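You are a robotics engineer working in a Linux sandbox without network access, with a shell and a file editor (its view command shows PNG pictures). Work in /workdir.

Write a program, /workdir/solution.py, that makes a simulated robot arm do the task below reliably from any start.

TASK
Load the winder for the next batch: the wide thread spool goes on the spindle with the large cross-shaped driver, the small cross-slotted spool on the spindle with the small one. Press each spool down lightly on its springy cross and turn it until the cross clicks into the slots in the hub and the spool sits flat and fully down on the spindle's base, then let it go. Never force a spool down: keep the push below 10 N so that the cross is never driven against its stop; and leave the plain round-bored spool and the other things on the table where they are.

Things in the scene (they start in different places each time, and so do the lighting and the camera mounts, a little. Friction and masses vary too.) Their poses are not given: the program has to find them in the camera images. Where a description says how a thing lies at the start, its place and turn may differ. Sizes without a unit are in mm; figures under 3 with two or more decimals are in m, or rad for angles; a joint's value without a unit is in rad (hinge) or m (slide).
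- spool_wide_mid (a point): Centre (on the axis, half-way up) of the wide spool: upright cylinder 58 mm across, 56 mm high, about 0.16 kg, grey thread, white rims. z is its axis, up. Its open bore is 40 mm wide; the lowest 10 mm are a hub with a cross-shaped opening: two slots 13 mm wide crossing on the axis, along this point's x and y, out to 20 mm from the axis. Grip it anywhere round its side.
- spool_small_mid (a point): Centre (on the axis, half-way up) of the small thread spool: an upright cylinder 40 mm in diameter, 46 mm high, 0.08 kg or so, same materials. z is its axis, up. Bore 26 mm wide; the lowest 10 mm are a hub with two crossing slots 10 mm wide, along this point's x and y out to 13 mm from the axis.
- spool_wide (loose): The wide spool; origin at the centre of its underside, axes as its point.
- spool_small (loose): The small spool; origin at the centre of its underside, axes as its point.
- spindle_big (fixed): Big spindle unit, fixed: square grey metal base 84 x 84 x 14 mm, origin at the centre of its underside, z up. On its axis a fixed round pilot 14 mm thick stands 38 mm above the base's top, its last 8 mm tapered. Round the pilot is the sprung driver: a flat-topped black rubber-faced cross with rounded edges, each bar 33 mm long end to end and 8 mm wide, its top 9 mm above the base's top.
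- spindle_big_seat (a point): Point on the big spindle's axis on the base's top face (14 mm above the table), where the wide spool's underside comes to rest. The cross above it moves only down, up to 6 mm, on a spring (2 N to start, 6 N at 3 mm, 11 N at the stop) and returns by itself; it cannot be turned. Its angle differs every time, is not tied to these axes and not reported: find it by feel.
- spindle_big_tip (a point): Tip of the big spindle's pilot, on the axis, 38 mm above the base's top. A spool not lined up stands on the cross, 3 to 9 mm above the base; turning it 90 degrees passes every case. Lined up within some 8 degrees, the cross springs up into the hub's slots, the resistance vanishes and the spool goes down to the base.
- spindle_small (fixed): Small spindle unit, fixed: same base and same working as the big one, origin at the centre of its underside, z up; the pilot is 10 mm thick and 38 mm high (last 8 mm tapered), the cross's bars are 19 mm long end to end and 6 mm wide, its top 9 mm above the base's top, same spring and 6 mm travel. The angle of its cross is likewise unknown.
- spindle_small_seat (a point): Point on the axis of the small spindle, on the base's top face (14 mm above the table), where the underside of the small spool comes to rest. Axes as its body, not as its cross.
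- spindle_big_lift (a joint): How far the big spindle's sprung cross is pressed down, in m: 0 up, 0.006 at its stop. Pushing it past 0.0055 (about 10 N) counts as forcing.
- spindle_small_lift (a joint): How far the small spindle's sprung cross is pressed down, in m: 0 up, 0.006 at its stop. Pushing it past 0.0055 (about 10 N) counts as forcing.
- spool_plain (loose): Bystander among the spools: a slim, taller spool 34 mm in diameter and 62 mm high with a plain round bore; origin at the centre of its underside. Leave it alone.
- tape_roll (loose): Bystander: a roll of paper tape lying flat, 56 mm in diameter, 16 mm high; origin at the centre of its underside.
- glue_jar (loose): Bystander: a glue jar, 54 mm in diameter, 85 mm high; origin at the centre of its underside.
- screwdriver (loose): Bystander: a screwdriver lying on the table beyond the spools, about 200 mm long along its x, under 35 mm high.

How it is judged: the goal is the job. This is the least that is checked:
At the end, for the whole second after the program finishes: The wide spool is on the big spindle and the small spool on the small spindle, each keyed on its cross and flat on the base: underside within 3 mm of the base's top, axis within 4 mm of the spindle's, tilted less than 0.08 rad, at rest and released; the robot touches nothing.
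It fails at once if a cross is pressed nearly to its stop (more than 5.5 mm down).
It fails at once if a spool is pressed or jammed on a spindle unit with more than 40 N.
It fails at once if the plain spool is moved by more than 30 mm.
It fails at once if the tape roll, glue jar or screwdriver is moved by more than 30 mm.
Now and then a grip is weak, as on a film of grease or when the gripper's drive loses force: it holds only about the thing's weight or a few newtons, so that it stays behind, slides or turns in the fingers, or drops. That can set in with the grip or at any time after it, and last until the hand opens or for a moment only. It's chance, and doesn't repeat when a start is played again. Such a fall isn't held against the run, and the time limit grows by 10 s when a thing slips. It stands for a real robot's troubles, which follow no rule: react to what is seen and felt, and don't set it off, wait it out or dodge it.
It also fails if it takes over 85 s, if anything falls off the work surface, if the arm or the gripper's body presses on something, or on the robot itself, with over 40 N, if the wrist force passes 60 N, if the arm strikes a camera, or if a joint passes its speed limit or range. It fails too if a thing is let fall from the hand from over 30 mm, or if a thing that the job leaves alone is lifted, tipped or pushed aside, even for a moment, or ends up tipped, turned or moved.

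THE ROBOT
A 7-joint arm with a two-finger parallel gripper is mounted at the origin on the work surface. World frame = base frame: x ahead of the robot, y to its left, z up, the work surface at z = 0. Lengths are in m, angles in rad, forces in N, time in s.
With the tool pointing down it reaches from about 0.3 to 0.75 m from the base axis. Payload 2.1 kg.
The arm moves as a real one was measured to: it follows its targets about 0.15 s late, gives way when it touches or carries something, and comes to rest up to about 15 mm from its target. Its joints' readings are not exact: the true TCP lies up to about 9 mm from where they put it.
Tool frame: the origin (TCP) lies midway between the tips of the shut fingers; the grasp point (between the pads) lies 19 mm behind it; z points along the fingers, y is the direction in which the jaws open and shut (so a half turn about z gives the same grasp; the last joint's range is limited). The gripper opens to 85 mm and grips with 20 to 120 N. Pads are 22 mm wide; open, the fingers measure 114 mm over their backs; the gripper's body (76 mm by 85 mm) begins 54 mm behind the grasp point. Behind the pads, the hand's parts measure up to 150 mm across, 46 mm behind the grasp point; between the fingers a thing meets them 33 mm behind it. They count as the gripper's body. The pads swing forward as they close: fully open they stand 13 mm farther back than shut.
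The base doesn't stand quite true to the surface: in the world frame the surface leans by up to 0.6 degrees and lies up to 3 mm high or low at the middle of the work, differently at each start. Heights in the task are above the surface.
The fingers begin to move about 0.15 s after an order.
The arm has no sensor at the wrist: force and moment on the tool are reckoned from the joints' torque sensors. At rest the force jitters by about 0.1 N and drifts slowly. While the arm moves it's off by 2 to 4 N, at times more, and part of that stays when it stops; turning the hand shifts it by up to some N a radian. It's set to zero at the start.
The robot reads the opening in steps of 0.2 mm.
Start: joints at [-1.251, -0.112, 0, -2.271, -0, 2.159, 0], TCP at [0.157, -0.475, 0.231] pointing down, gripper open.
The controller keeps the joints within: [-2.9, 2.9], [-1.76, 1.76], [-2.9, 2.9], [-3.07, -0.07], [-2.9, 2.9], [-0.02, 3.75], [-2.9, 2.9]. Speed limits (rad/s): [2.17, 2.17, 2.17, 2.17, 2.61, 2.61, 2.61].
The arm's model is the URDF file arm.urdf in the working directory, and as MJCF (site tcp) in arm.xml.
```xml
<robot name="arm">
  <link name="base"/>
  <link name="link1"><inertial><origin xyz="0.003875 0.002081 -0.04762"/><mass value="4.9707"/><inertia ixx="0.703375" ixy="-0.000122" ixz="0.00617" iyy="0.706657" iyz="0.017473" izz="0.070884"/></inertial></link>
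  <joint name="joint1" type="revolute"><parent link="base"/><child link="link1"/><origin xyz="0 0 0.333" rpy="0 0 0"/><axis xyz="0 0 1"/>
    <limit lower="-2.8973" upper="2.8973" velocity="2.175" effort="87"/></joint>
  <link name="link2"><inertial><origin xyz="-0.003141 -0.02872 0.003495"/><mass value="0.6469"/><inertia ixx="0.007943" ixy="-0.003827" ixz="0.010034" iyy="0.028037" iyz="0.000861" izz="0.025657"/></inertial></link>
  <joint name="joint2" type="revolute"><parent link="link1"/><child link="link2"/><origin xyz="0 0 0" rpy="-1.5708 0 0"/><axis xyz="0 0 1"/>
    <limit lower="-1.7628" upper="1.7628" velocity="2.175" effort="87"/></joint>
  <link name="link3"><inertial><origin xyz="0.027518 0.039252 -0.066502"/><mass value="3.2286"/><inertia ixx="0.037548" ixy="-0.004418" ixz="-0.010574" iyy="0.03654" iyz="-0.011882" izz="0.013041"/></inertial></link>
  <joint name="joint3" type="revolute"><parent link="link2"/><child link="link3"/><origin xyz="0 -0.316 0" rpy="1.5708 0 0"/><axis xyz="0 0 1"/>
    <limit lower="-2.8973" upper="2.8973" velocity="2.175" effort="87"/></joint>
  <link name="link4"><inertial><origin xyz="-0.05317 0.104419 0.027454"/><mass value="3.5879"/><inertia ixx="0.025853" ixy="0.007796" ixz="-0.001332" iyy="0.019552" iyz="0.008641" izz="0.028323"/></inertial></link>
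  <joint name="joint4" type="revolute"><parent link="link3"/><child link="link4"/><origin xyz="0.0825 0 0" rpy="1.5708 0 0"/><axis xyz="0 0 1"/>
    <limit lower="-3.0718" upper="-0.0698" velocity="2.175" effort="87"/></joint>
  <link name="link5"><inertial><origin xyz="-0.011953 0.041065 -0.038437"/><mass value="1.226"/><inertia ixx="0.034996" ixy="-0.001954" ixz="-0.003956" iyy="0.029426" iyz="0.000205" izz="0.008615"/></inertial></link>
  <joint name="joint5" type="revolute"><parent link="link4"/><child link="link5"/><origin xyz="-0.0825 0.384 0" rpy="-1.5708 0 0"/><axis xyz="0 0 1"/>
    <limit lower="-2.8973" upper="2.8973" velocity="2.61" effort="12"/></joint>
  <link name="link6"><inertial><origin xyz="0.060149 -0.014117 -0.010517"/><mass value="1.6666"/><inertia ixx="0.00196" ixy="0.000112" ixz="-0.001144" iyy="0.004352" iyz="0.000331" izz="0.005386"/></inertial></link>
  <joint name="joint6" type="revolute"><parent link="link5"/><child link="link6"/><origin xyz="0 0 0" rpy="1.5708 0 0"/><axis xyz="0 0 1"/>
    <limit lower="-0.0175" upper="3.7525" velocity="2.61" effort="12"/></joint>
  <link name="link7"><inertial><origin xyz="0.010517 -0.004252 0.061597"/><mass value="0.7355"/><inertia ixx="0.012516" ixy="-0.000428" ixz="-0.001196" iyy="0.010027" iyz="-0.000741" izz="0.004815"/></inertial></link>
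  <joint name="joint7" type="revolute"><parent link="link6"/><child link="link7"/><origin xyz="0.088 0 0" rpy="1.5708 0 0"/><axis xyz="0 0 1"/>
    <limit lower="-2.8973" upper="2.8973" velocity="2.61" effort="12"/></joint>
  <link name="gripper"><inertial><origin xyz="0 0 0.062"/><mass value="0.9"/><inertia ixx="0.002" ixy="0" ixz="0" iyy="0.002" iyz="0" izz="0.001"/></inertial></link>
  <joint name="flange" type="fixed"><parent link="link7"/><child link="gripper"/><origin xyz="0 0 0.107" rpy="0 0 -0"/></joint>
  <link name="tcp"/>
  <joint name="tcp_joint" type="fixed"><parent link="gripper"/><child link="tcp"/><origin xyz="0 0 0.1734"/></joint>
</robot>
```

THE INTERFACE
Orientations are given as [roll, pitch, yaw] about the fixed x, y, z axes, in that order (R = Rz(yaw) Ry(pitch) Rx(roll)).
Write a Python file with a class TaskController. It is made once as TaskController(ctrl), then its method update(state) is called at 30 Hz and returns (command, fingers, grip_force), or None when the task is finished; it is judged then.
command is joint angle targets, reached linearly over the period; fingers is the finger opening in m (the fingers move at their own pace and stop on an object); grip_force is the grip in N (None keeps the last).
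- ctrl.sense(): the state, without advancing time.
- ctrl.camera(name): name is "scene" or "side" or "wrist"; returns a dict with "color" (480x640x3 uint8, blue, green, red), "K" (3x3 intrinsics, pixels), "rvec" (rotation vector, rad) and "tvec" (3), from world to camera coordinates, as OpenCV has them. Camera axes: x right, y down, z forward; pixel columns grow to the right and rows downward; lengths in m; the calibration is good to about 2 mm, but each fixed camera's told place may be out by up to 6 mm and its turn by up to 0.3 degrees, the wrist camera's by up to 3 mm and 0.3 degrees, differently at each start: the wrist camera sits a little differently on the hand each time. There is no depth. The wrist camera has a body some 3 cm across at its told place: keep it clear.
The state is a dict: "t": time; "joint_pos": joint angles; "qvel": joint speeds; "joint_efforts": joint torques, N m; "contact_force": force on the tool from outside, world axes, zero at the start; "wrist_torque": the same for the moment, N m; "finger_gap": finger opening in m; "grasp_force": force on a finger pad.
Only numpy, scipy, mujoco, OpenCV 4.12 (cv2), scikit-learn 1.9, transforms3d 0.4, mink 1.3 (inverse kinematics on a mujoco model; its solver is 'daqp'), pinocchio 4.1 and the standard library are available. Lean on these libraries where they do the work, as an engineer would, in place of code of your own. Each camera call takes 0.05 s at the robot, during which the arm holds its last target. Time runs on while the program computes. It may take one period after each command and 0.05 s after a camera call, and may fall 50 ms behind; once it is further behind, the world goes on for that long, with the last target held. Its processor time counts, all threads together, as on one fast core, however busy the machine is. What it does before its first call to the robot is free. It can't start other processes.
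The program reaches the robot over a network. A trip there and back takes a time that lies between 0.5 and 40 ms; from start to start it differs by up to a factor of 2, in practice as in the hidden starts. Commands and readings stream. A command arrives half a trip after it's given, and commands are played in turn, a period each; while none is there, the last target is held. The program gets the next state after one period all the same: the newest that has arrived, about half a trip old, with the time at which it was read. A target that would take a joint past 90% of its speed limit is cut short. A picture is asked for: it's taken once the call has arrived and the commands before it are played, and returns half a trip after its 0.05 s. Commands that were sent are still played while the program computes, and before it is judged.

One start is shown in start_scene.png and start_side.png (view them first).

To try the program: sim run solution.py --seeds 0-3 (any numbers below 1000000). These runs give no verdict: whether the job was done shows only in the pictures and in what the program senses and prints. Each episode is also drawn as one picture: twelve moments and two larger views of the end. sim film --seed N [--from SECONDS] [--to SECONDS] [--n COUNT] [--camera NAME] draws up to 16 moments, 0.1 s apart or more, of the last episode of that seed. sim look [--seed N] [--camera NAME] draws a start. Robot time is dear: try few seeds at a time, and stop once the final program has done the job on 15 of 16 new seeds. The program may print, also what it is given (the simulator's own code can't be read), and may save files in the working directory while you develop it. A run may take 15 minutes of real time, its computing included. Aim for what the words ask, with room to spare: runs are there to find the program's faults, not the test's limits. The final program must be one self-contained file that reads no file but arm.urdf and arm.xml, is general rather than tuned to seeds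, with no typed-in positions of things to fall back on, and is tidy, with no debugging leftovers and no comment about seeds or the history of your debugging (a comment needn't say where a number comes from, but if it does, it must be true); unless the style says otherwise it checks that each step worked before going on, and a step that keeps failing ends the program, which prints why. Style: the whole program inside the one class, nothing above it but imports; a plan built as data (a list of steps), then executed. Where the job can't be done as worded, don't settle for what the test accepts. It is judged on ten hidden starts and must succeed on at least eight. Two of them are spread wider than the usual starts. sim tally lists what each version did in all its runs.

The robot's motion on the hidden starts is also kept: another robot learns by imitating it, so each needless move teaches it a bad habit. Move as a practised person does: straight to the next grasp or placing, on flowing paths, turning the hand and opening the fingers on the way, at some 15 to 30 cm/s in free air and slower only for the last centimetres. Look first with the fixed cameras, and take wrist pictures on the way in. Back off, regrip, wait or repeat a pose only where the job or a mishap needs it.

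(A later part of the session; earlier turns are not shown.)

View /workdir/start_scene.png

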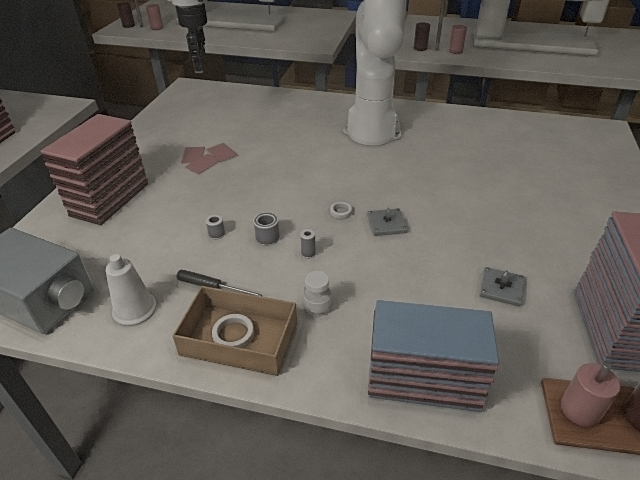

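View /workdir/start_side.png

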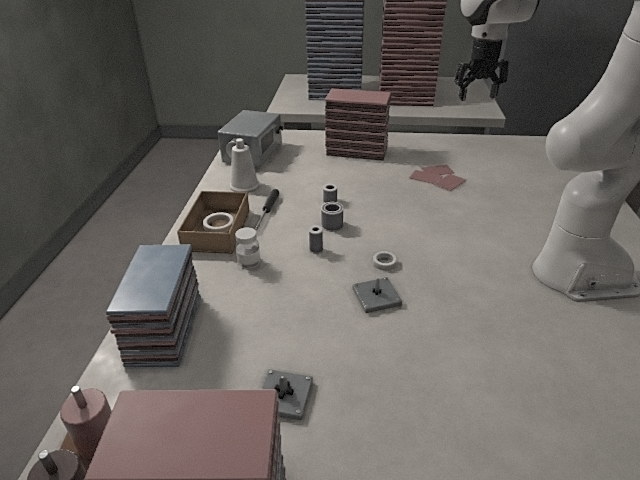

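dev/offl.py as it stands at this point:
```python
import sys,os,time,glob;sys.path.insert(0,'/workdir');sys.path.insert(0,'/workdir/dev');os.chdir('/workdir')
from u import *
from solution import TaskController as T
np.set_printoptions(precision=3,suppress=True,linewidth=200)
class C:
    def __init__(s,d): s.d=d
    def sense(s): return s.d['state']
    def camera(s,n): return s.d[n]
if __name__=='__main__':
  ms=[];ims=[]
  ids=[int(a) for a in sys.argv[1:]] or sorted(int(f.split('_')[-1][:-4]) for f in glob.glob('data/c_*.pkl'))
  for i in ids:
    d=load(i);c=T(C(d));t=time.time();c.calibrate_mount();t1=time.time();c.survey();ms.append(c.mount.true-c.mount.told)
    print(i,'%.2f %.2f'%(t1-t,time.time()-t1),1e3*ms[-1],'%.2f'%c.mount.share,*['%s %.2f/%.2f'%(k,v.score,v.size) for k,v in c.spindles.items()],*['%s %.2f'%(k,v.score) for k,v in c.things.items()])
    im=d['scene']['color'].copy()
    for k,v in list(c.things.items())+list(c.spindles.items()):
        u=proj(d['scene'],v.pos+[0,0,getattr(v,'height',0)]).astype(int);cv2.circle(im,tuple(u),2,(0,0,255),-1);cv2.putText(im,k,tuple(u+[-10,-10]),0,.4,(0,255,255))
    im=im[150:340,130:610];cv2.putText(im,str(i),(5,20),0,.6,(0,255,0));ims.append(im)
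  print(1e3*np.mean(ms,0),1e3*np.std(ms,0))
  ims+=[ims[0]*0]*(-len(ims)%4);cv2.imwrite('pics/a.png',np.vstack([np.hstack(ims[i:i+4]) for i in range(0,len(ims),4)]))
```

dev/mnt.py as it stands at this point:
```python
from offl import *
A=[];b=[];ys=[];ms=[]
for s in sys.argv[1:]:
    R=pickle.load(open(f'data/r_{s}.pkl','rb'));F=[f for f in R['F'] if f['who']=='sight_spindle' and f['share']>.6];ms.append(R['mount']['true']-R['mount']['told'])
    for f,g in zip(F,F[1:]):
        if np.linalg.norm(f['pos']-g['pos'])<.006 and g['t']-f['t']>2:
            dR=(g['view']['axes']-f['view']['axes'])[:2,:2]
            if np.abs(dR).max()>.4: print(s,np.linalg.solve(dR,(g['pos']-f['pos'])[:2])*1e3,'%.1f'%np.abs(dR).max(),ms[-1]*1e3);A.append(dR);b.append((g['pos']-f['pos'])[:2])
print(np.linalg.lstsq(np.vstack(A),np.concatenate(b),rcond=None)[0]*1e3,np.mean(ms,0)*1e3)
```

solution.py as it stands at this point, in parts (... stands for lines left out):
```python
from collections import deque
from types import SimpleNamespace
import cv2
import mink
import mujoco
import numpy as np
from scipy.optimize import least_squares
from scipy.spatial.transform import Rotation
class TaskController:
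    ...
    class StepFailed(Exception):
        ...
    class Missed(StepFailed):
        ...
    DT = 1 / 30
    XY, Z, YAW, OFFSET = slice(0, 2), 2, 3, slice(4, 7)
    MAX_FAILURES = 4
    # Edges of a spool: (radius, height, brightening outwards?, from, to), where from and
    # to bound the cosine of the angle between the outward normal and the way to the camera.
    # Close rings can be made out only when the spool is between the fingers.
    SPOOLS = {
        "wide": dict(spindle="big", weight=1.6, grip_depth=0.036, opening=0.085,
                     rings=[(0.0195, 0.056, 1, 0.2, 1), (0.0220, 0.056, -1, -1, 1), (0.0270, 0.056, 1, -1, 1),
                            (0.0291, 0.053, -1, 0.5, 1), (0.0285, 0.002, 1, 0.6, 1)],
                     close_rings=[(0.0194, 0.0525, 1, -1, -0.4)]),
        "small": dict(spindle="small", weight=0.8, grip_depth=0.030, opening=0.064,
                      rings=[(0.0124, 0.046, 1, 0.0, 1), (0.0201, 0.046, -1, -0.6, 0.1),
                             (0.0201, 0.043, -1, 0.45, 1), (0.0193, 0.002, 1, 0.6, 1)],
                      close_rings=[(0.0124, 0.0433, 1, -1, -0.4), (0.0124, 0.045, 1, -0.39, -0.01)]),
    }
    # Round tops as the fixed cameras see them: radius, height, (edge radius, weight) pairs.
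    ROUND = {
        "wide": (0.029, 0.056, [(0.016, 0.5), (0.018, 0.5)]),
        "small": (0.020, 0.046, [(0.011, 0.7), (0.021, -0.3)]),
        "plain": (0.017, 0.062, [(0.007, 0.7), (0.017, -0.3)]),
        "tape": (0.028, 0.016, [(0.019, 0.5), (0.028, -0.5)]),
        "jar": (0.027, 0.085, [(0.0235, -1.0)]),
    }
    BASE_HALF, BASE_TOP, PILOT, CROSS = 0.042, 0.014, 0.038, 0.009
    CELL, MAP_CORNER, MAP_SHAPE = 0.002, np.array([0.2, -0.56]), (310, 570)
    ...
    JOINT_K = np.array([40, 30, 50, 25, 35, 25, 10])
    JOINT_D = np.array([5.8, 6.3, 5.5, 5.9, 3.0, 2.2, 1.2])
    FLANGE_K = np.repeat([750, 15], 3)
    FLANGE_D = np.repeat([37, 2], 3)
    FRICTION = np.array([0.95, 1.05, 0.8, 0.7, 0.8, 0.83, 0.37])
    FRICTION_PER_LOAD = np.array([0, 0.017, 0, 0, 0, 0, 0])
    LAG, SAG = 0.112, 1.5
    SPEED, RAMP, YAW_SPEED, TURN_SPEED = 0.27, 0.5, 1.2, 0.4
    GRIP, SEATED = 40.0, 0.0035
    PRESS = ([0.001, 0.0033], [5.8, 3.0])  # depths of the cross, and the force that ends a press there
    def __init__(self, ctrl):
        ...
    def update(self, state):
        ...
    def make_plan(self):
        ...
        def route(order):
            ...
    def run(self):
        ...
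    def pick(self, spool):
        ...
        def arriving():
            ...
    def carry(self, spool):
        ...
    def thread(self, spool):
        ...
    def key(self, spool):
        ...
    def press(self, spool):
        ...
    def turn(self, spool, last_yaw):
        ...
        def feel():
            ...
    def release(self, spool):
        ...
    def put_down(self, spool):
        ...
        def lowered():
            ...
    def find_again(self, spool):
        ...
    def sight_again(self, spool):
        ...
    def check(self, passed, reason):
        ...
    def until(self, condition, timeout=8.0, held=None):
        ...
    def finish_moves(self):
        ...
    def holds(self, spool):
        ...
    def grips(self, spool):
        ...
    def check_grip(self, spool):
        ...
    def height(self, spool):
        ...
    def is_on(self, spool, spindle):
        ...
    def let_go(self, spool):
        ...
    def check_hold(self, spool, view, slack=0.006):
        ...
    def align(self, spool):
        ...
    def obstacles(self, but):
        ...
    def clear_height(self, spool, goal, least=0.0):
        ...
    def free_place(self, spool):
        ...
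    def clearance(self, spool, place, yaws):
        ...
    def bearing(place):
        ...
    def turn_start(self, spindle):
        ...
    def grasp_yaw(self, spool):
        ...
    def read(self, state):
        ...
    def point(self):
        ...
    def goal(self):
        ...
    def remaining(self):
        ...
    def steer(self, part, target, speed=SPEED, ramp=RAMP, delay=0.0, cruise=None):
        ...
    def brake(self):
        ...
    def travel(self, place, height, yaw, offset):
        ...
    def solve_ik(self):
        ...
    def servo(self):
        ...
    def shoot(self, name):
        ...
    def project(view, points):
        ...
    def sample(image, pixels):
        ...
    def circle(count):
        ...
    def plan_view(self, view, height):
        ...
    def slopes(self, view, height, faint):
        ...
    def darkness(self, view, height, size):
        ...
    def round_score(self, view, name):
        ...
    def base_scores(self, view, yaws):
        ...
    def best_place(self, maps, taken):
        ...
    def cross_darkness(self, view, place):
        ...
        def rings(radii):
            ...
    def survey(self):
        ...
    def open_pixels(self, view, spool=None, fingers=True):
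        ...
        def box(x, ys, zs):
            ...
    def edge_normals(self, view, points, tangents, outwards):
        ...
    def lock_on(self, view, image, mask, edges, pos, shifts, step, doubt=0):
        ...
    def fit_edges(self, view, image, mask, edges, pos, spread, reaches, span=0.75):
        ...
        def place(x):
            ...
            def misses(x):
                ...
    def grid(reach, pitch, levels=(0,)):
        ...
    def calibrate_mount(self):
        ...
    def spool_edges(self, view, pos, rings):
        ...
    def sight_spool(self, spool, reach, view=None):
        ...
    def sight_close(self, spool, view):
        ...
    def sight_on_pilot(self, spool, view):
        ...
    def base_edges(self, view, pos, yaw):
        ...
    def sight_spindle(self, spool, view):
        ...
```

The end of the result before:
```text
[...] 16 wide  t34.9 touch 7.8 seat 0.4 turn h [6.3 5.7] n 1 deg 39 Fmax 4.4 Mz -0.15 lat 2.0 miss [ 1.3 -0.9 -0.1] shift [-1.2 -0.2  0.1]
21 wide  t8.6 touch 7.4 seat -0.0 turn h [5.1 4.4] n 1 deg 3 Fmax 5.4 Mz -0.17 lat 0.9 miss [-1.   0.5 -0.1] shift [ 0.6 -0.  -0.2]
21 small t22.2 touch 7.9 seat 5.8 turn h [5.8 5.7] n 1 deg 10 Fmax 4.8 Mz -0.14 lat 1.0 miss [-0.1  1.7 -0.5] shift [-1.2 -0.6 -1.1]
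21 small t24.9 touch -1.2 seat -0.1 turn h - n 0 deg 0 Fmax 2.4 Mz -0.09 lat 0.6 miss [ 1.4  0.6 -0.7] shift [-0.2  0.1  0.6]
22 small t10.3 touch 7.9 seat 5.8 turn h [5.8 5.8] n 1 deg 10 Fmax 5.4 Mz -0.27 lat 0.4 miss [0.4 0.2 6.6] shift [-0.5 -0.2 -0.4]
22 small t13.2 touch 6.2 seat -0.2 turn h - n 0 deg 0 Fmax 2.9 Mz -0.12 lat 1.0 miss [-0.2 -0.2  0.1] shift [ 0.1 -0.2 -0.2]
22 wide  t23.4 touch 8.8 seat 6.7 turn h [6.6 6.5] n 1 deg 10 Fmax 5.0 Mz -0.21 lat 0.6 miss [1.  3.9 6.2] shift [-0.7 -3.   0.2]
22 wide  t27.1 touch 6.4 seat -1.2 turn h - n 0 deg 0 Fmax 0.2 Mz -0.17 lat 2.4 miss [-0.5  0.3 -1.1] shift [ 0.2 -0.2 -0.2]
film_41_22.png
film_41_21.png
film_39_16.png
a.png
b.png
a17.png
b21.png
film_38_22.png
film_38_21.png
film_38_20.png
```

```bash
cd /workdir; python dev/show.py 21 13 19; cp pics/b.png pics/b21.png; python dev/show.py 16 9 23
```

View /workdir/pics/a.png

View /workdir/pics/b.png

View /workdir/pics/b21.png

```text
13.00 pick small | 13.70 carry small | 16.60 put_down small | 18.33 find_again small | 18.52 pick small | 
14.17 sight_close    [ 658.  -200.4   17.7] [-10.  10.   0.] 0.81 [-1.4  0.3 15.7]
16.60 sight_close    [523.6 327.8 104. ] [-5. -5. -0.] 0.69 [-3.2  0.9  9.6]
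18.52 sight_spool    [559.1 305.4   1.7] [-4.  1.  0.] 0.86 [-1.1  0.1 17. ]
9.01 key small | 9.34 put_down small | 9.57 find_again small | 9.78 pick small | 11.27 carry small | 11.30 thread small | 11.50 key small | 20.70 put_down small | 20.93 find_again small | 21.27 pick small | 22.19 carry small | 22.23 key small | 22.56 release small | 
9.78 sight_on_pilot [430.5 233.9  30.2] [27.  8. -0.] 0.64 [-1.3  0.6  9.8]
11.20 sight_close    [432.5 236.3  28.8] [-5.  3. -0.] 0.68 [-1.2  0.7 22.1]
11.27 sight_close    [432.4 236.3  28.8] [-4.  1.  0.] 0.66 [-1.3  0.6 22. ]
11.30 sight_spindle  [430.5 233.8  17.4] [ 1. -1. -2.] 0.98 [-0.8  3.8 33.4]
21.27 sight_on_pilot [430.8 233.4  17. ] [ -1. -13.  -0.] 0.92 [-2.1  0.4 28.5]
22.12 sight_close    [430.6 233.7  17.1] [  1. -10.  -0.] 0.85 [-1.8 -0.  12.2]
22.19 sight_close    [430.6 233.6  18.3] [ 1. -9. -0.] 0.83 [-1.9  0.  12.1]
22.23 sight_spindle  [430.9 233.5  17.2] [-1.  0.  6.] 1.00 [-1.6  0.2 13.1]
22.56 sight_close    [430.  233.1  16.9] [-1. -8. -0.] 0.82 [-1.9  0.  12. ]
23.06 sight_close    [431.  233.7  17.2] [ 2. -8. -0.] 0.92 [-1.8 -0.3 13. ]
23.06 sight_spindle  [431.1 233.5  17.3] [ 1.  4. -8.] 0.97 [-1.8 -0.  13. ]
```

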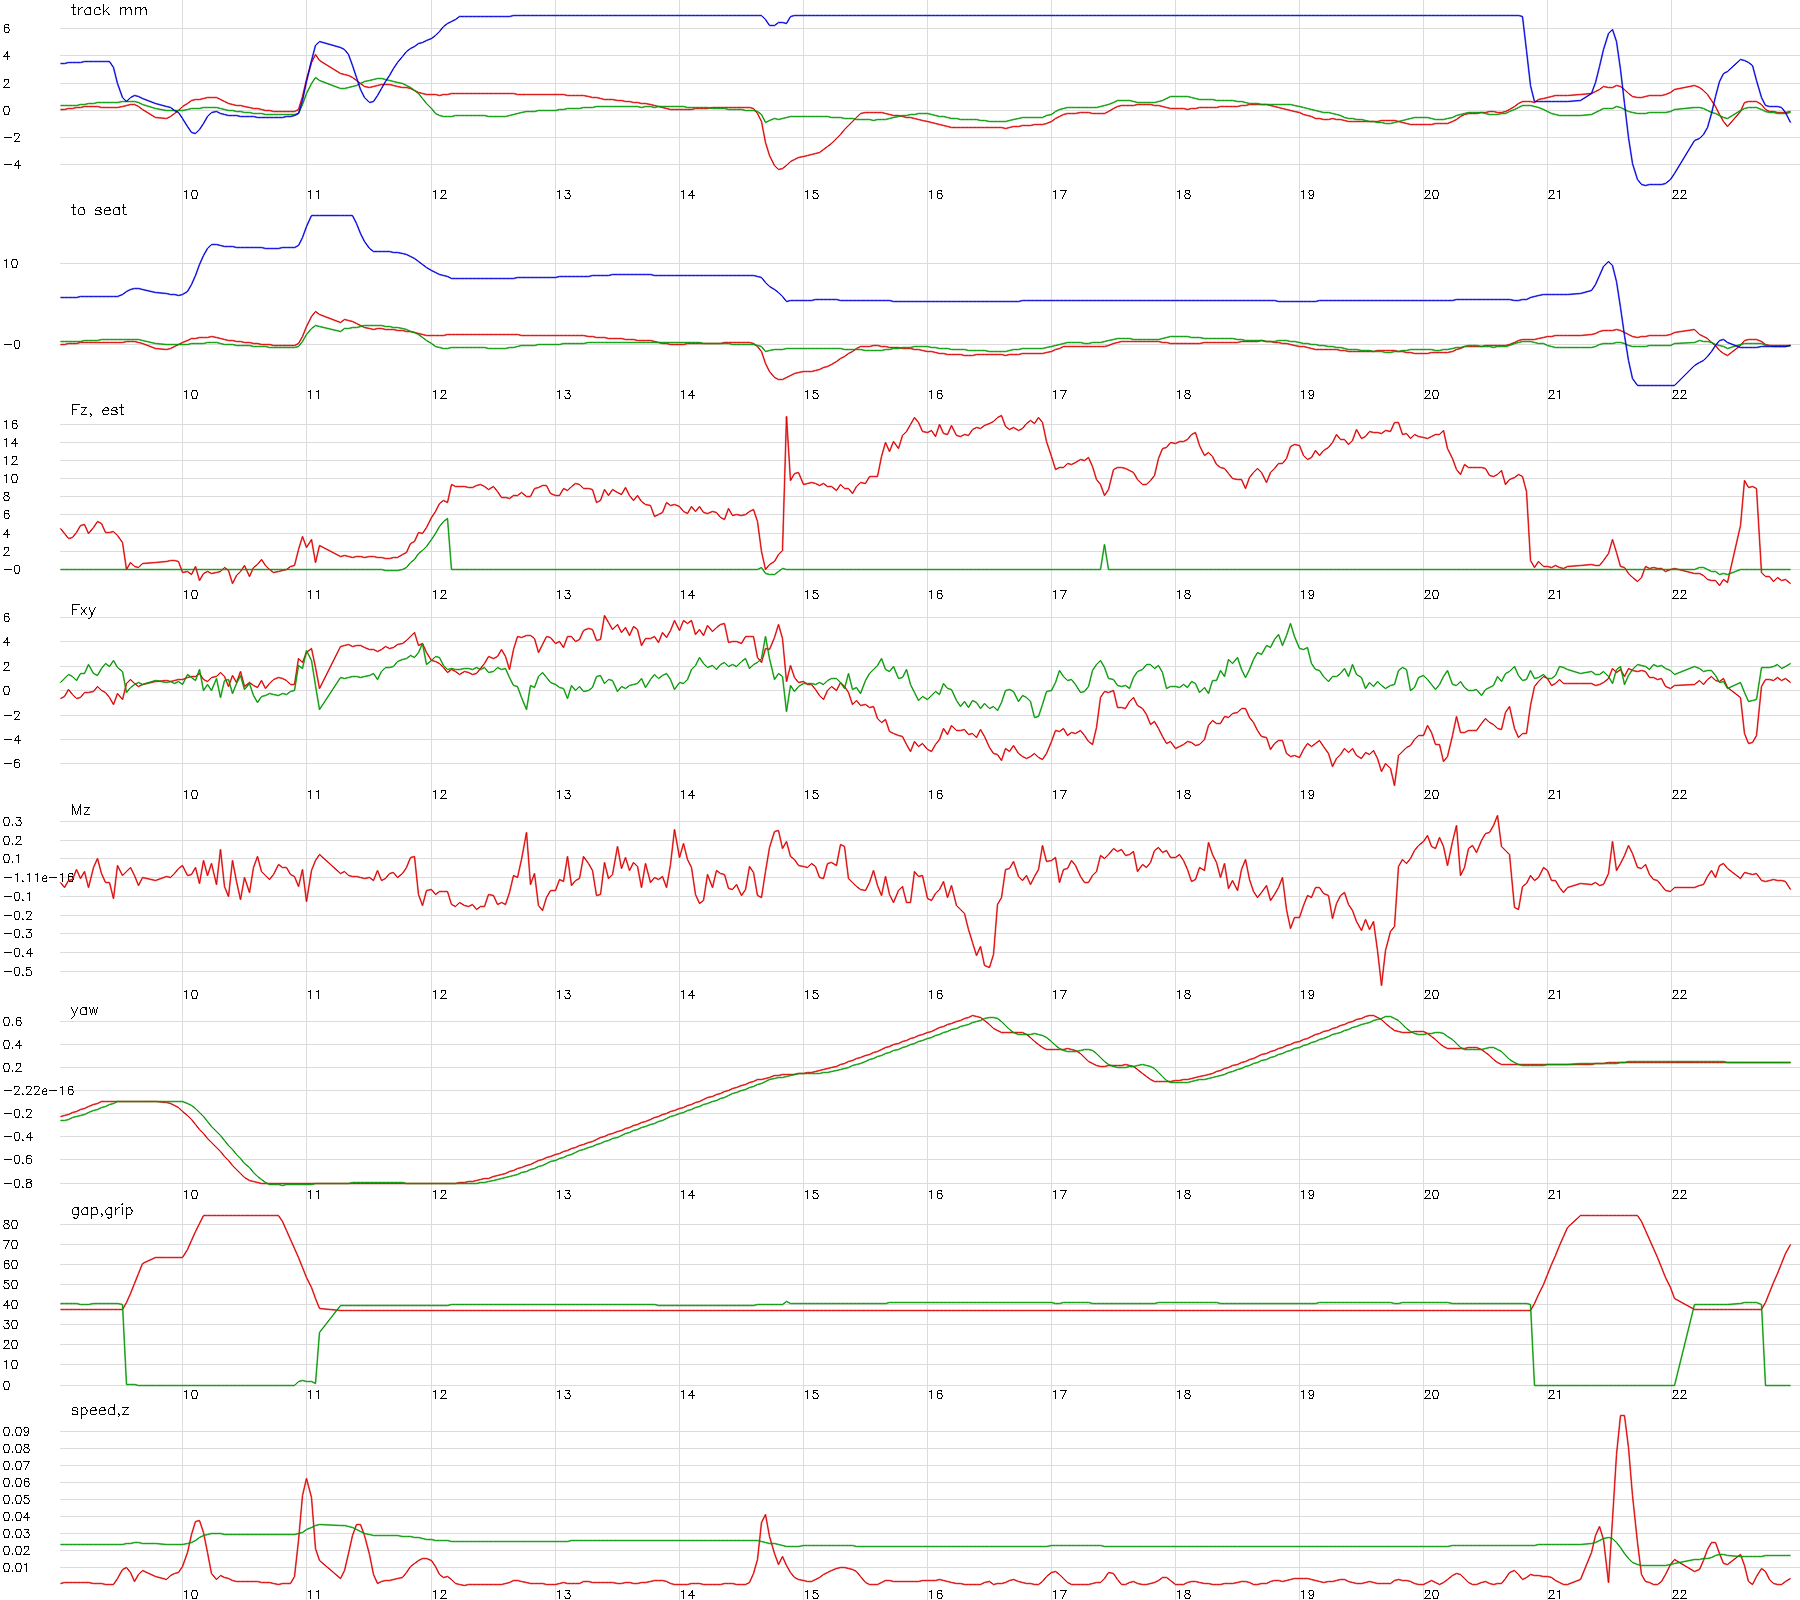

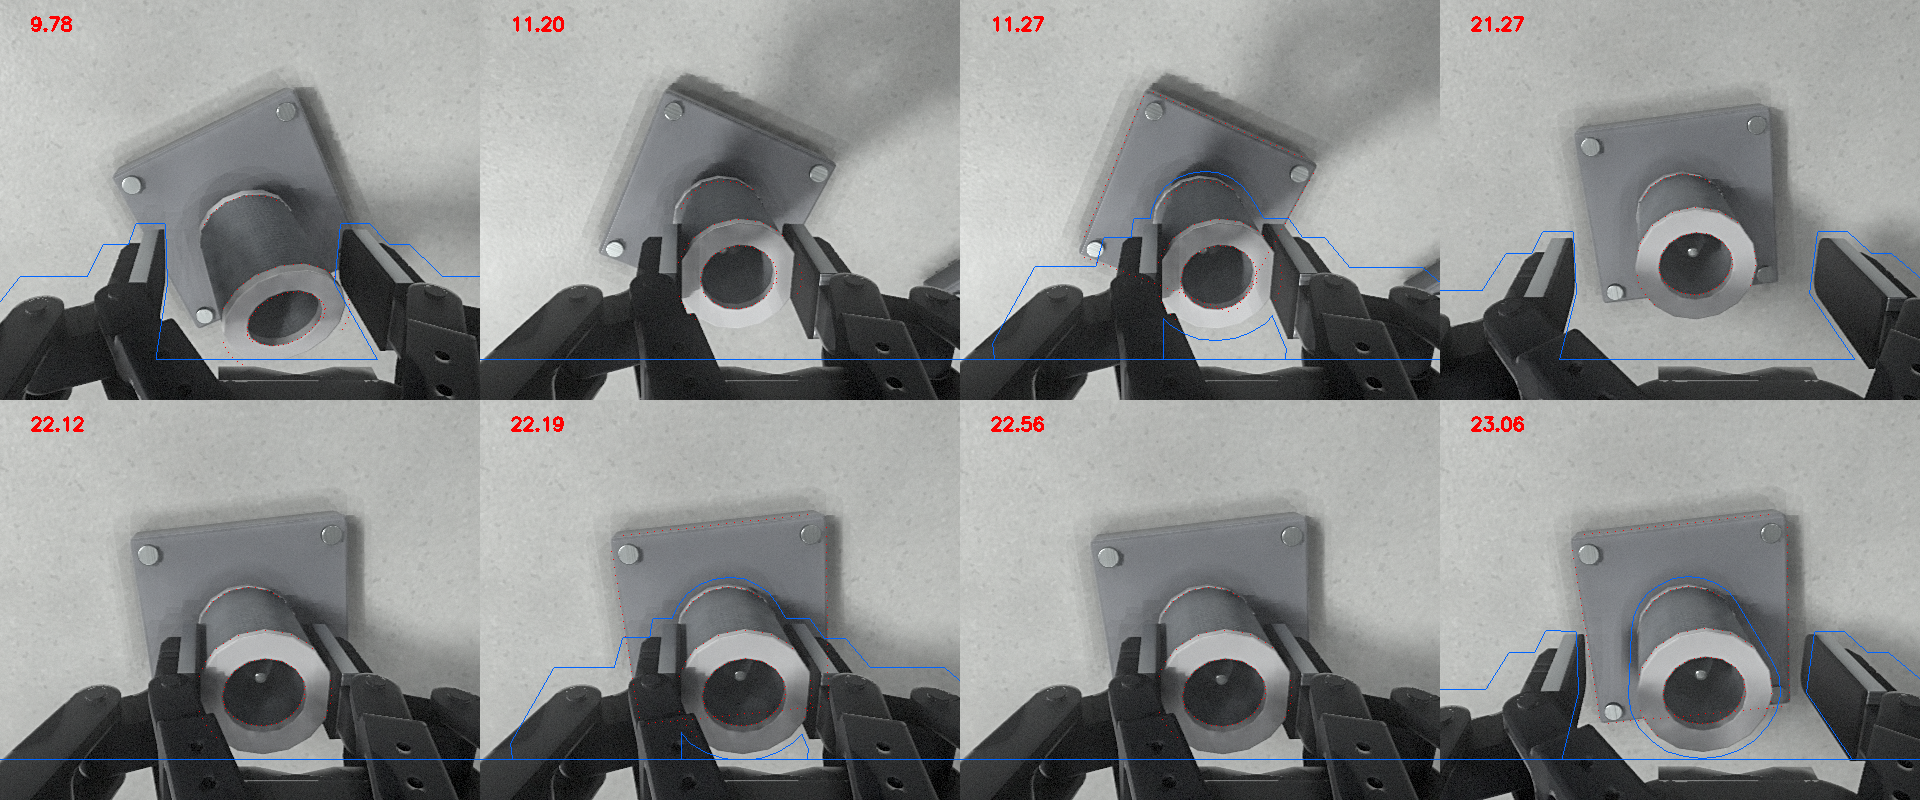

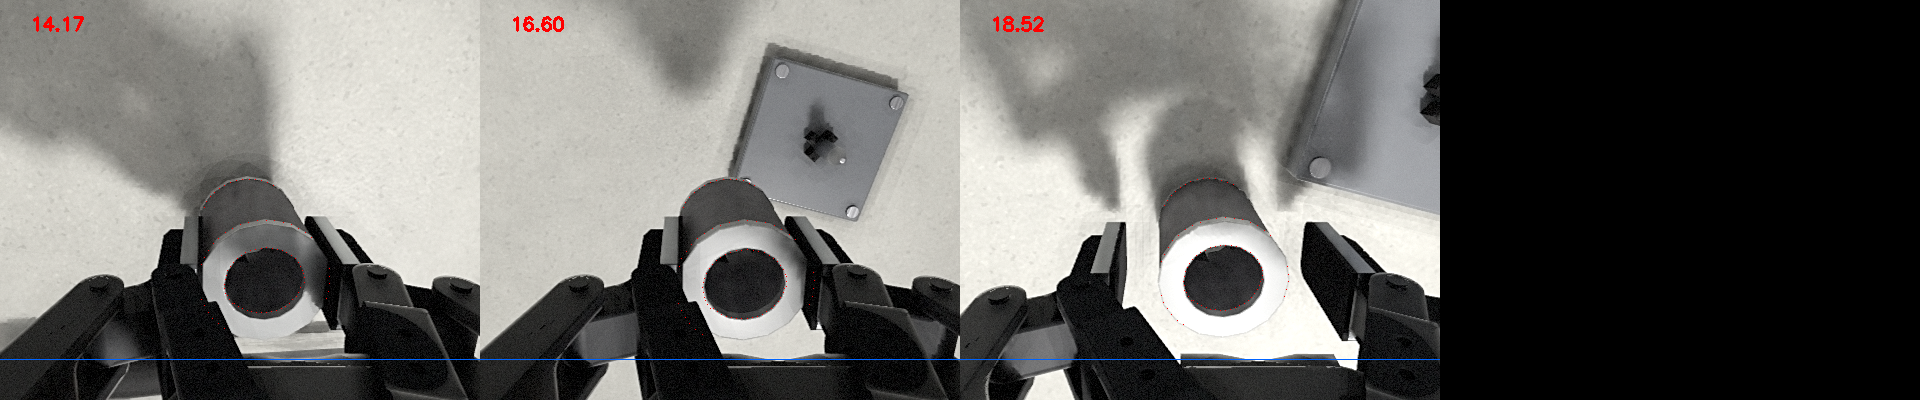

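```bash
cd /workdir/dev; cat > ih4.py <<'EOF'
from offl import *
from types import SimpleNamespace as NS
D=[]
for s in range(7,23):
    R=pickle.load(open(f'data/r_{s}.pkl','rb'));c=T(C(load(s)));c.calibrate_mount();L=R['L']
    for f in R['F']:
        l=[l for l in L if l['t']<f['t']-.01]
        if f['who'] not in('sight_spool','sight_close') or l[-1]['loc']['name']!='small' or l[-1]['step'] not in('carry','thread','key') and not(l[-1]['step']=='pick' and l[-1]['opening']==0): continue
        c.ctrl=C({'wrist':R['shots'][f['k']][1],'state':R['shots'][f['k']][2]});v=c.shoot('wrist');o=v.axes.T@(f['pos']-v.tcp)
        if s==16 and 11<f['t']<12: o=o+[.0016,-.0006,.0058]
        if s==21 and o[2]<.011: o=np.array([-.0013,.0003,.0158])
        D.append((s,v,o))
def held(sp,v,rings,pen,soft,step,log):
    mask=c.open_pixels(v,fingers=False);I=v.grey if not log else 80*np.log(v.grey+20)
    res=[]
    for rg in rings:
        P,Tn,O=c.spool_edges(v,sp.pos,rg);sh=c.grid(.003,.001,np.arange(-.012,.013,.0015))
        _,n=c.edge_normals(v,sp.pos+P,Tn,O);px=c.project(v,sp.pos+P+sh[:,None]);rise=c.sample(I,px+step*n)-c.sample(I,px-step*n)
        sc=(np.tanh(rise/soft).clip(0)*c.sample(mask,px)).sum(1)/110-pen*np.minimum(np.linalg.norm(sh*[3,3,1],axis=1)/.01,1);res.append((sc.max(),sp.pos+sh[sc.argmax()],rg))
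    _,pos,rg=max(res,key=lambda r:r[0])
    pos,lean,share=c.fit_edges(v,I,mask,c.spool_edges(v,pos,rg),pos,np.array([.001,.001,.001,.01,.01,1e-5]),(2.5,2))
    return pos,share
r=T.SPOOLS['small'];r1=r['rings']+r['close_rings'];out=[(.02,.046,-1,-1,-.61),(.02,.046,1,-1,-.61)];hi=r['rings']+[(.0124,.046,1,-1,-.01)]
from multiprocessing import Pool
def job(a):
    nm,rings,pen,soft,step,log=a;rng=np.random.default_rng(0);E=[]
    for s,v,true in D:
        for _ in range(2):
            p,sh=held(NS(pos=v.tcp+v.axes@(true*[1,0,1]+rng.normal(0,1,3)*[.001,0,.0013])),v,rings,pen,soft,step,log);E.append([s,*(1e3*(v.axes.T@(p-v.tcp)-true)),sh])
    E=np.array(E);b=E[abs(E[:,3])>2.2];print(nm,pen,soft,step,log,'mean',E[:,3:].mean(0),'sd',E[:,[1,3]].std(0),'bad',len(b),b[:,[0,3]].round(0).astype(int).tolist()[:8],flush=True)
if __name__=='__main__':
  with Pool(4) as p: p.map(job,[(nm,rg,0,soft,step,log) for nm,rg in(('r1',[r1]),('r1o',[r1+out]),('two',[r1+out,hi+out])) for soft,step in((20,1.5),(10,1),(40,1)) for log in(0,1)])
EOF
OMP_NUM_THREADS=1 python ih4.py | sort
```

```text
r1 0 10 1 0 mean [0.248 0.824] sd [0.242 0.762] bad 3 [[16, -5], [16, -5], [16, -5]]
r1 0 10 1 1 mean [0.508 0.825] sd [0.274 0.831] bad 5 [[16, -5], [16, -5], [16, 2], [16, -5], [22, 3]]
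r1 0 20 1.5 0 mean [0.192 0.821] sd [0.337 1.106] bad 6 [[16, -5], [16, -5], [16, -5], [21, -6], [21, -7], [21, -5]]
r1 0 20 1.5 1 mean [0.545 0.825] sd [0.269 0.814] bad 4 [[16, -5], [16, -5], [16, 2], [16, -5]]
r1 0 40 1 0 mean [-0.023  0.818] sd [0.506 1.553] bad 12 [[16, -7], [16, -5], [16, -6], [16, -5], [19, -6], [19, -6], [19, -6], [20, 3]]
r1 0 40 1 1 mean [0.374 0.825] sd [0.388 1.193] bad 6 [[16, -5], [16, -5], [16, -6], [16, -5], [19, -6], [21, -7]]
r1o 0 10 1 0 mean [0.06  0.717] sd [0.192 0.4  ] bad 0 []
r1o 0 10 1 1 mean [0.295 0.698] sd [0.236 0.576] bad 1 [[16, -5]]
r1o 0 20 1.5 0 mean [0.03  0.717] sd [0.193 0.524] bad 1 [[16, -5]]
r1o 0 20 1.5 1 mean [0.31  0.696] sd [0.252 0.704] bad 2 [[16, -5], [16, -5]]
r1o 0 40 1 0 mean [-0.309  0.711] sd [0.473 1.32 ] bad 8 [[16, -7], [16, -5], [16, -6], [16, -5], [19, -6], [19, -6], [19, -6], [21, -7]]
r1o 0 40 1 1 mean [0.103 0.695] sd [0.447 1.169] bad 5 [[16, -7], [16, -5], [16, -6], [16, -5], [21, -7]]
two 0 10 1 0 mean [0.466 0.719] sd [0.584 1.902] bad 22 [[9, 6], [9, 6], [9, 6], [9, 6], [11, 6], [12, 3], [12, 6], [12, 6]]
two 0 10 1 1 mean [0.922 0.687] sd [0.603 1.966] bad 26 [[9, 6], [9, 6], [9, 6], [9, 6], [11, 6], [12, 5], [12, 5], [12, 6]]
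two 0 20 1.5 0 mean [0.472 0.721] sd [0.598 1.954] bad 23 [[9, 6], [9, 6], [9, 6], [9, 6], [11, 6], [11, 5], [12, 3], [12, 6]]
two 0 20 1.5 1 mean [1.062 0.686] sd [0.633 2.069] bad 30 [[9, 6], [9, 6], [9, 6], [9, 6], [11, 6], [12, 5], [12, 6], [12, 6]]
two 0 40 1 0 mean [0.306 0.72 ] sd [0.638 1.994] bad 22 [[9, 6], [9, 6], [11, 5], [11, 6], [11, 6], [12, 6], [12, 6], [16, 5]]
two 0 40 1 1 mean [0.706 0.692] sd [0.568 1.845] bad 22 [[9, 6], [11, 6], [11, 6], [12, 5], [12, 6], [16, -5], [17, 5], [18, 5]]
```

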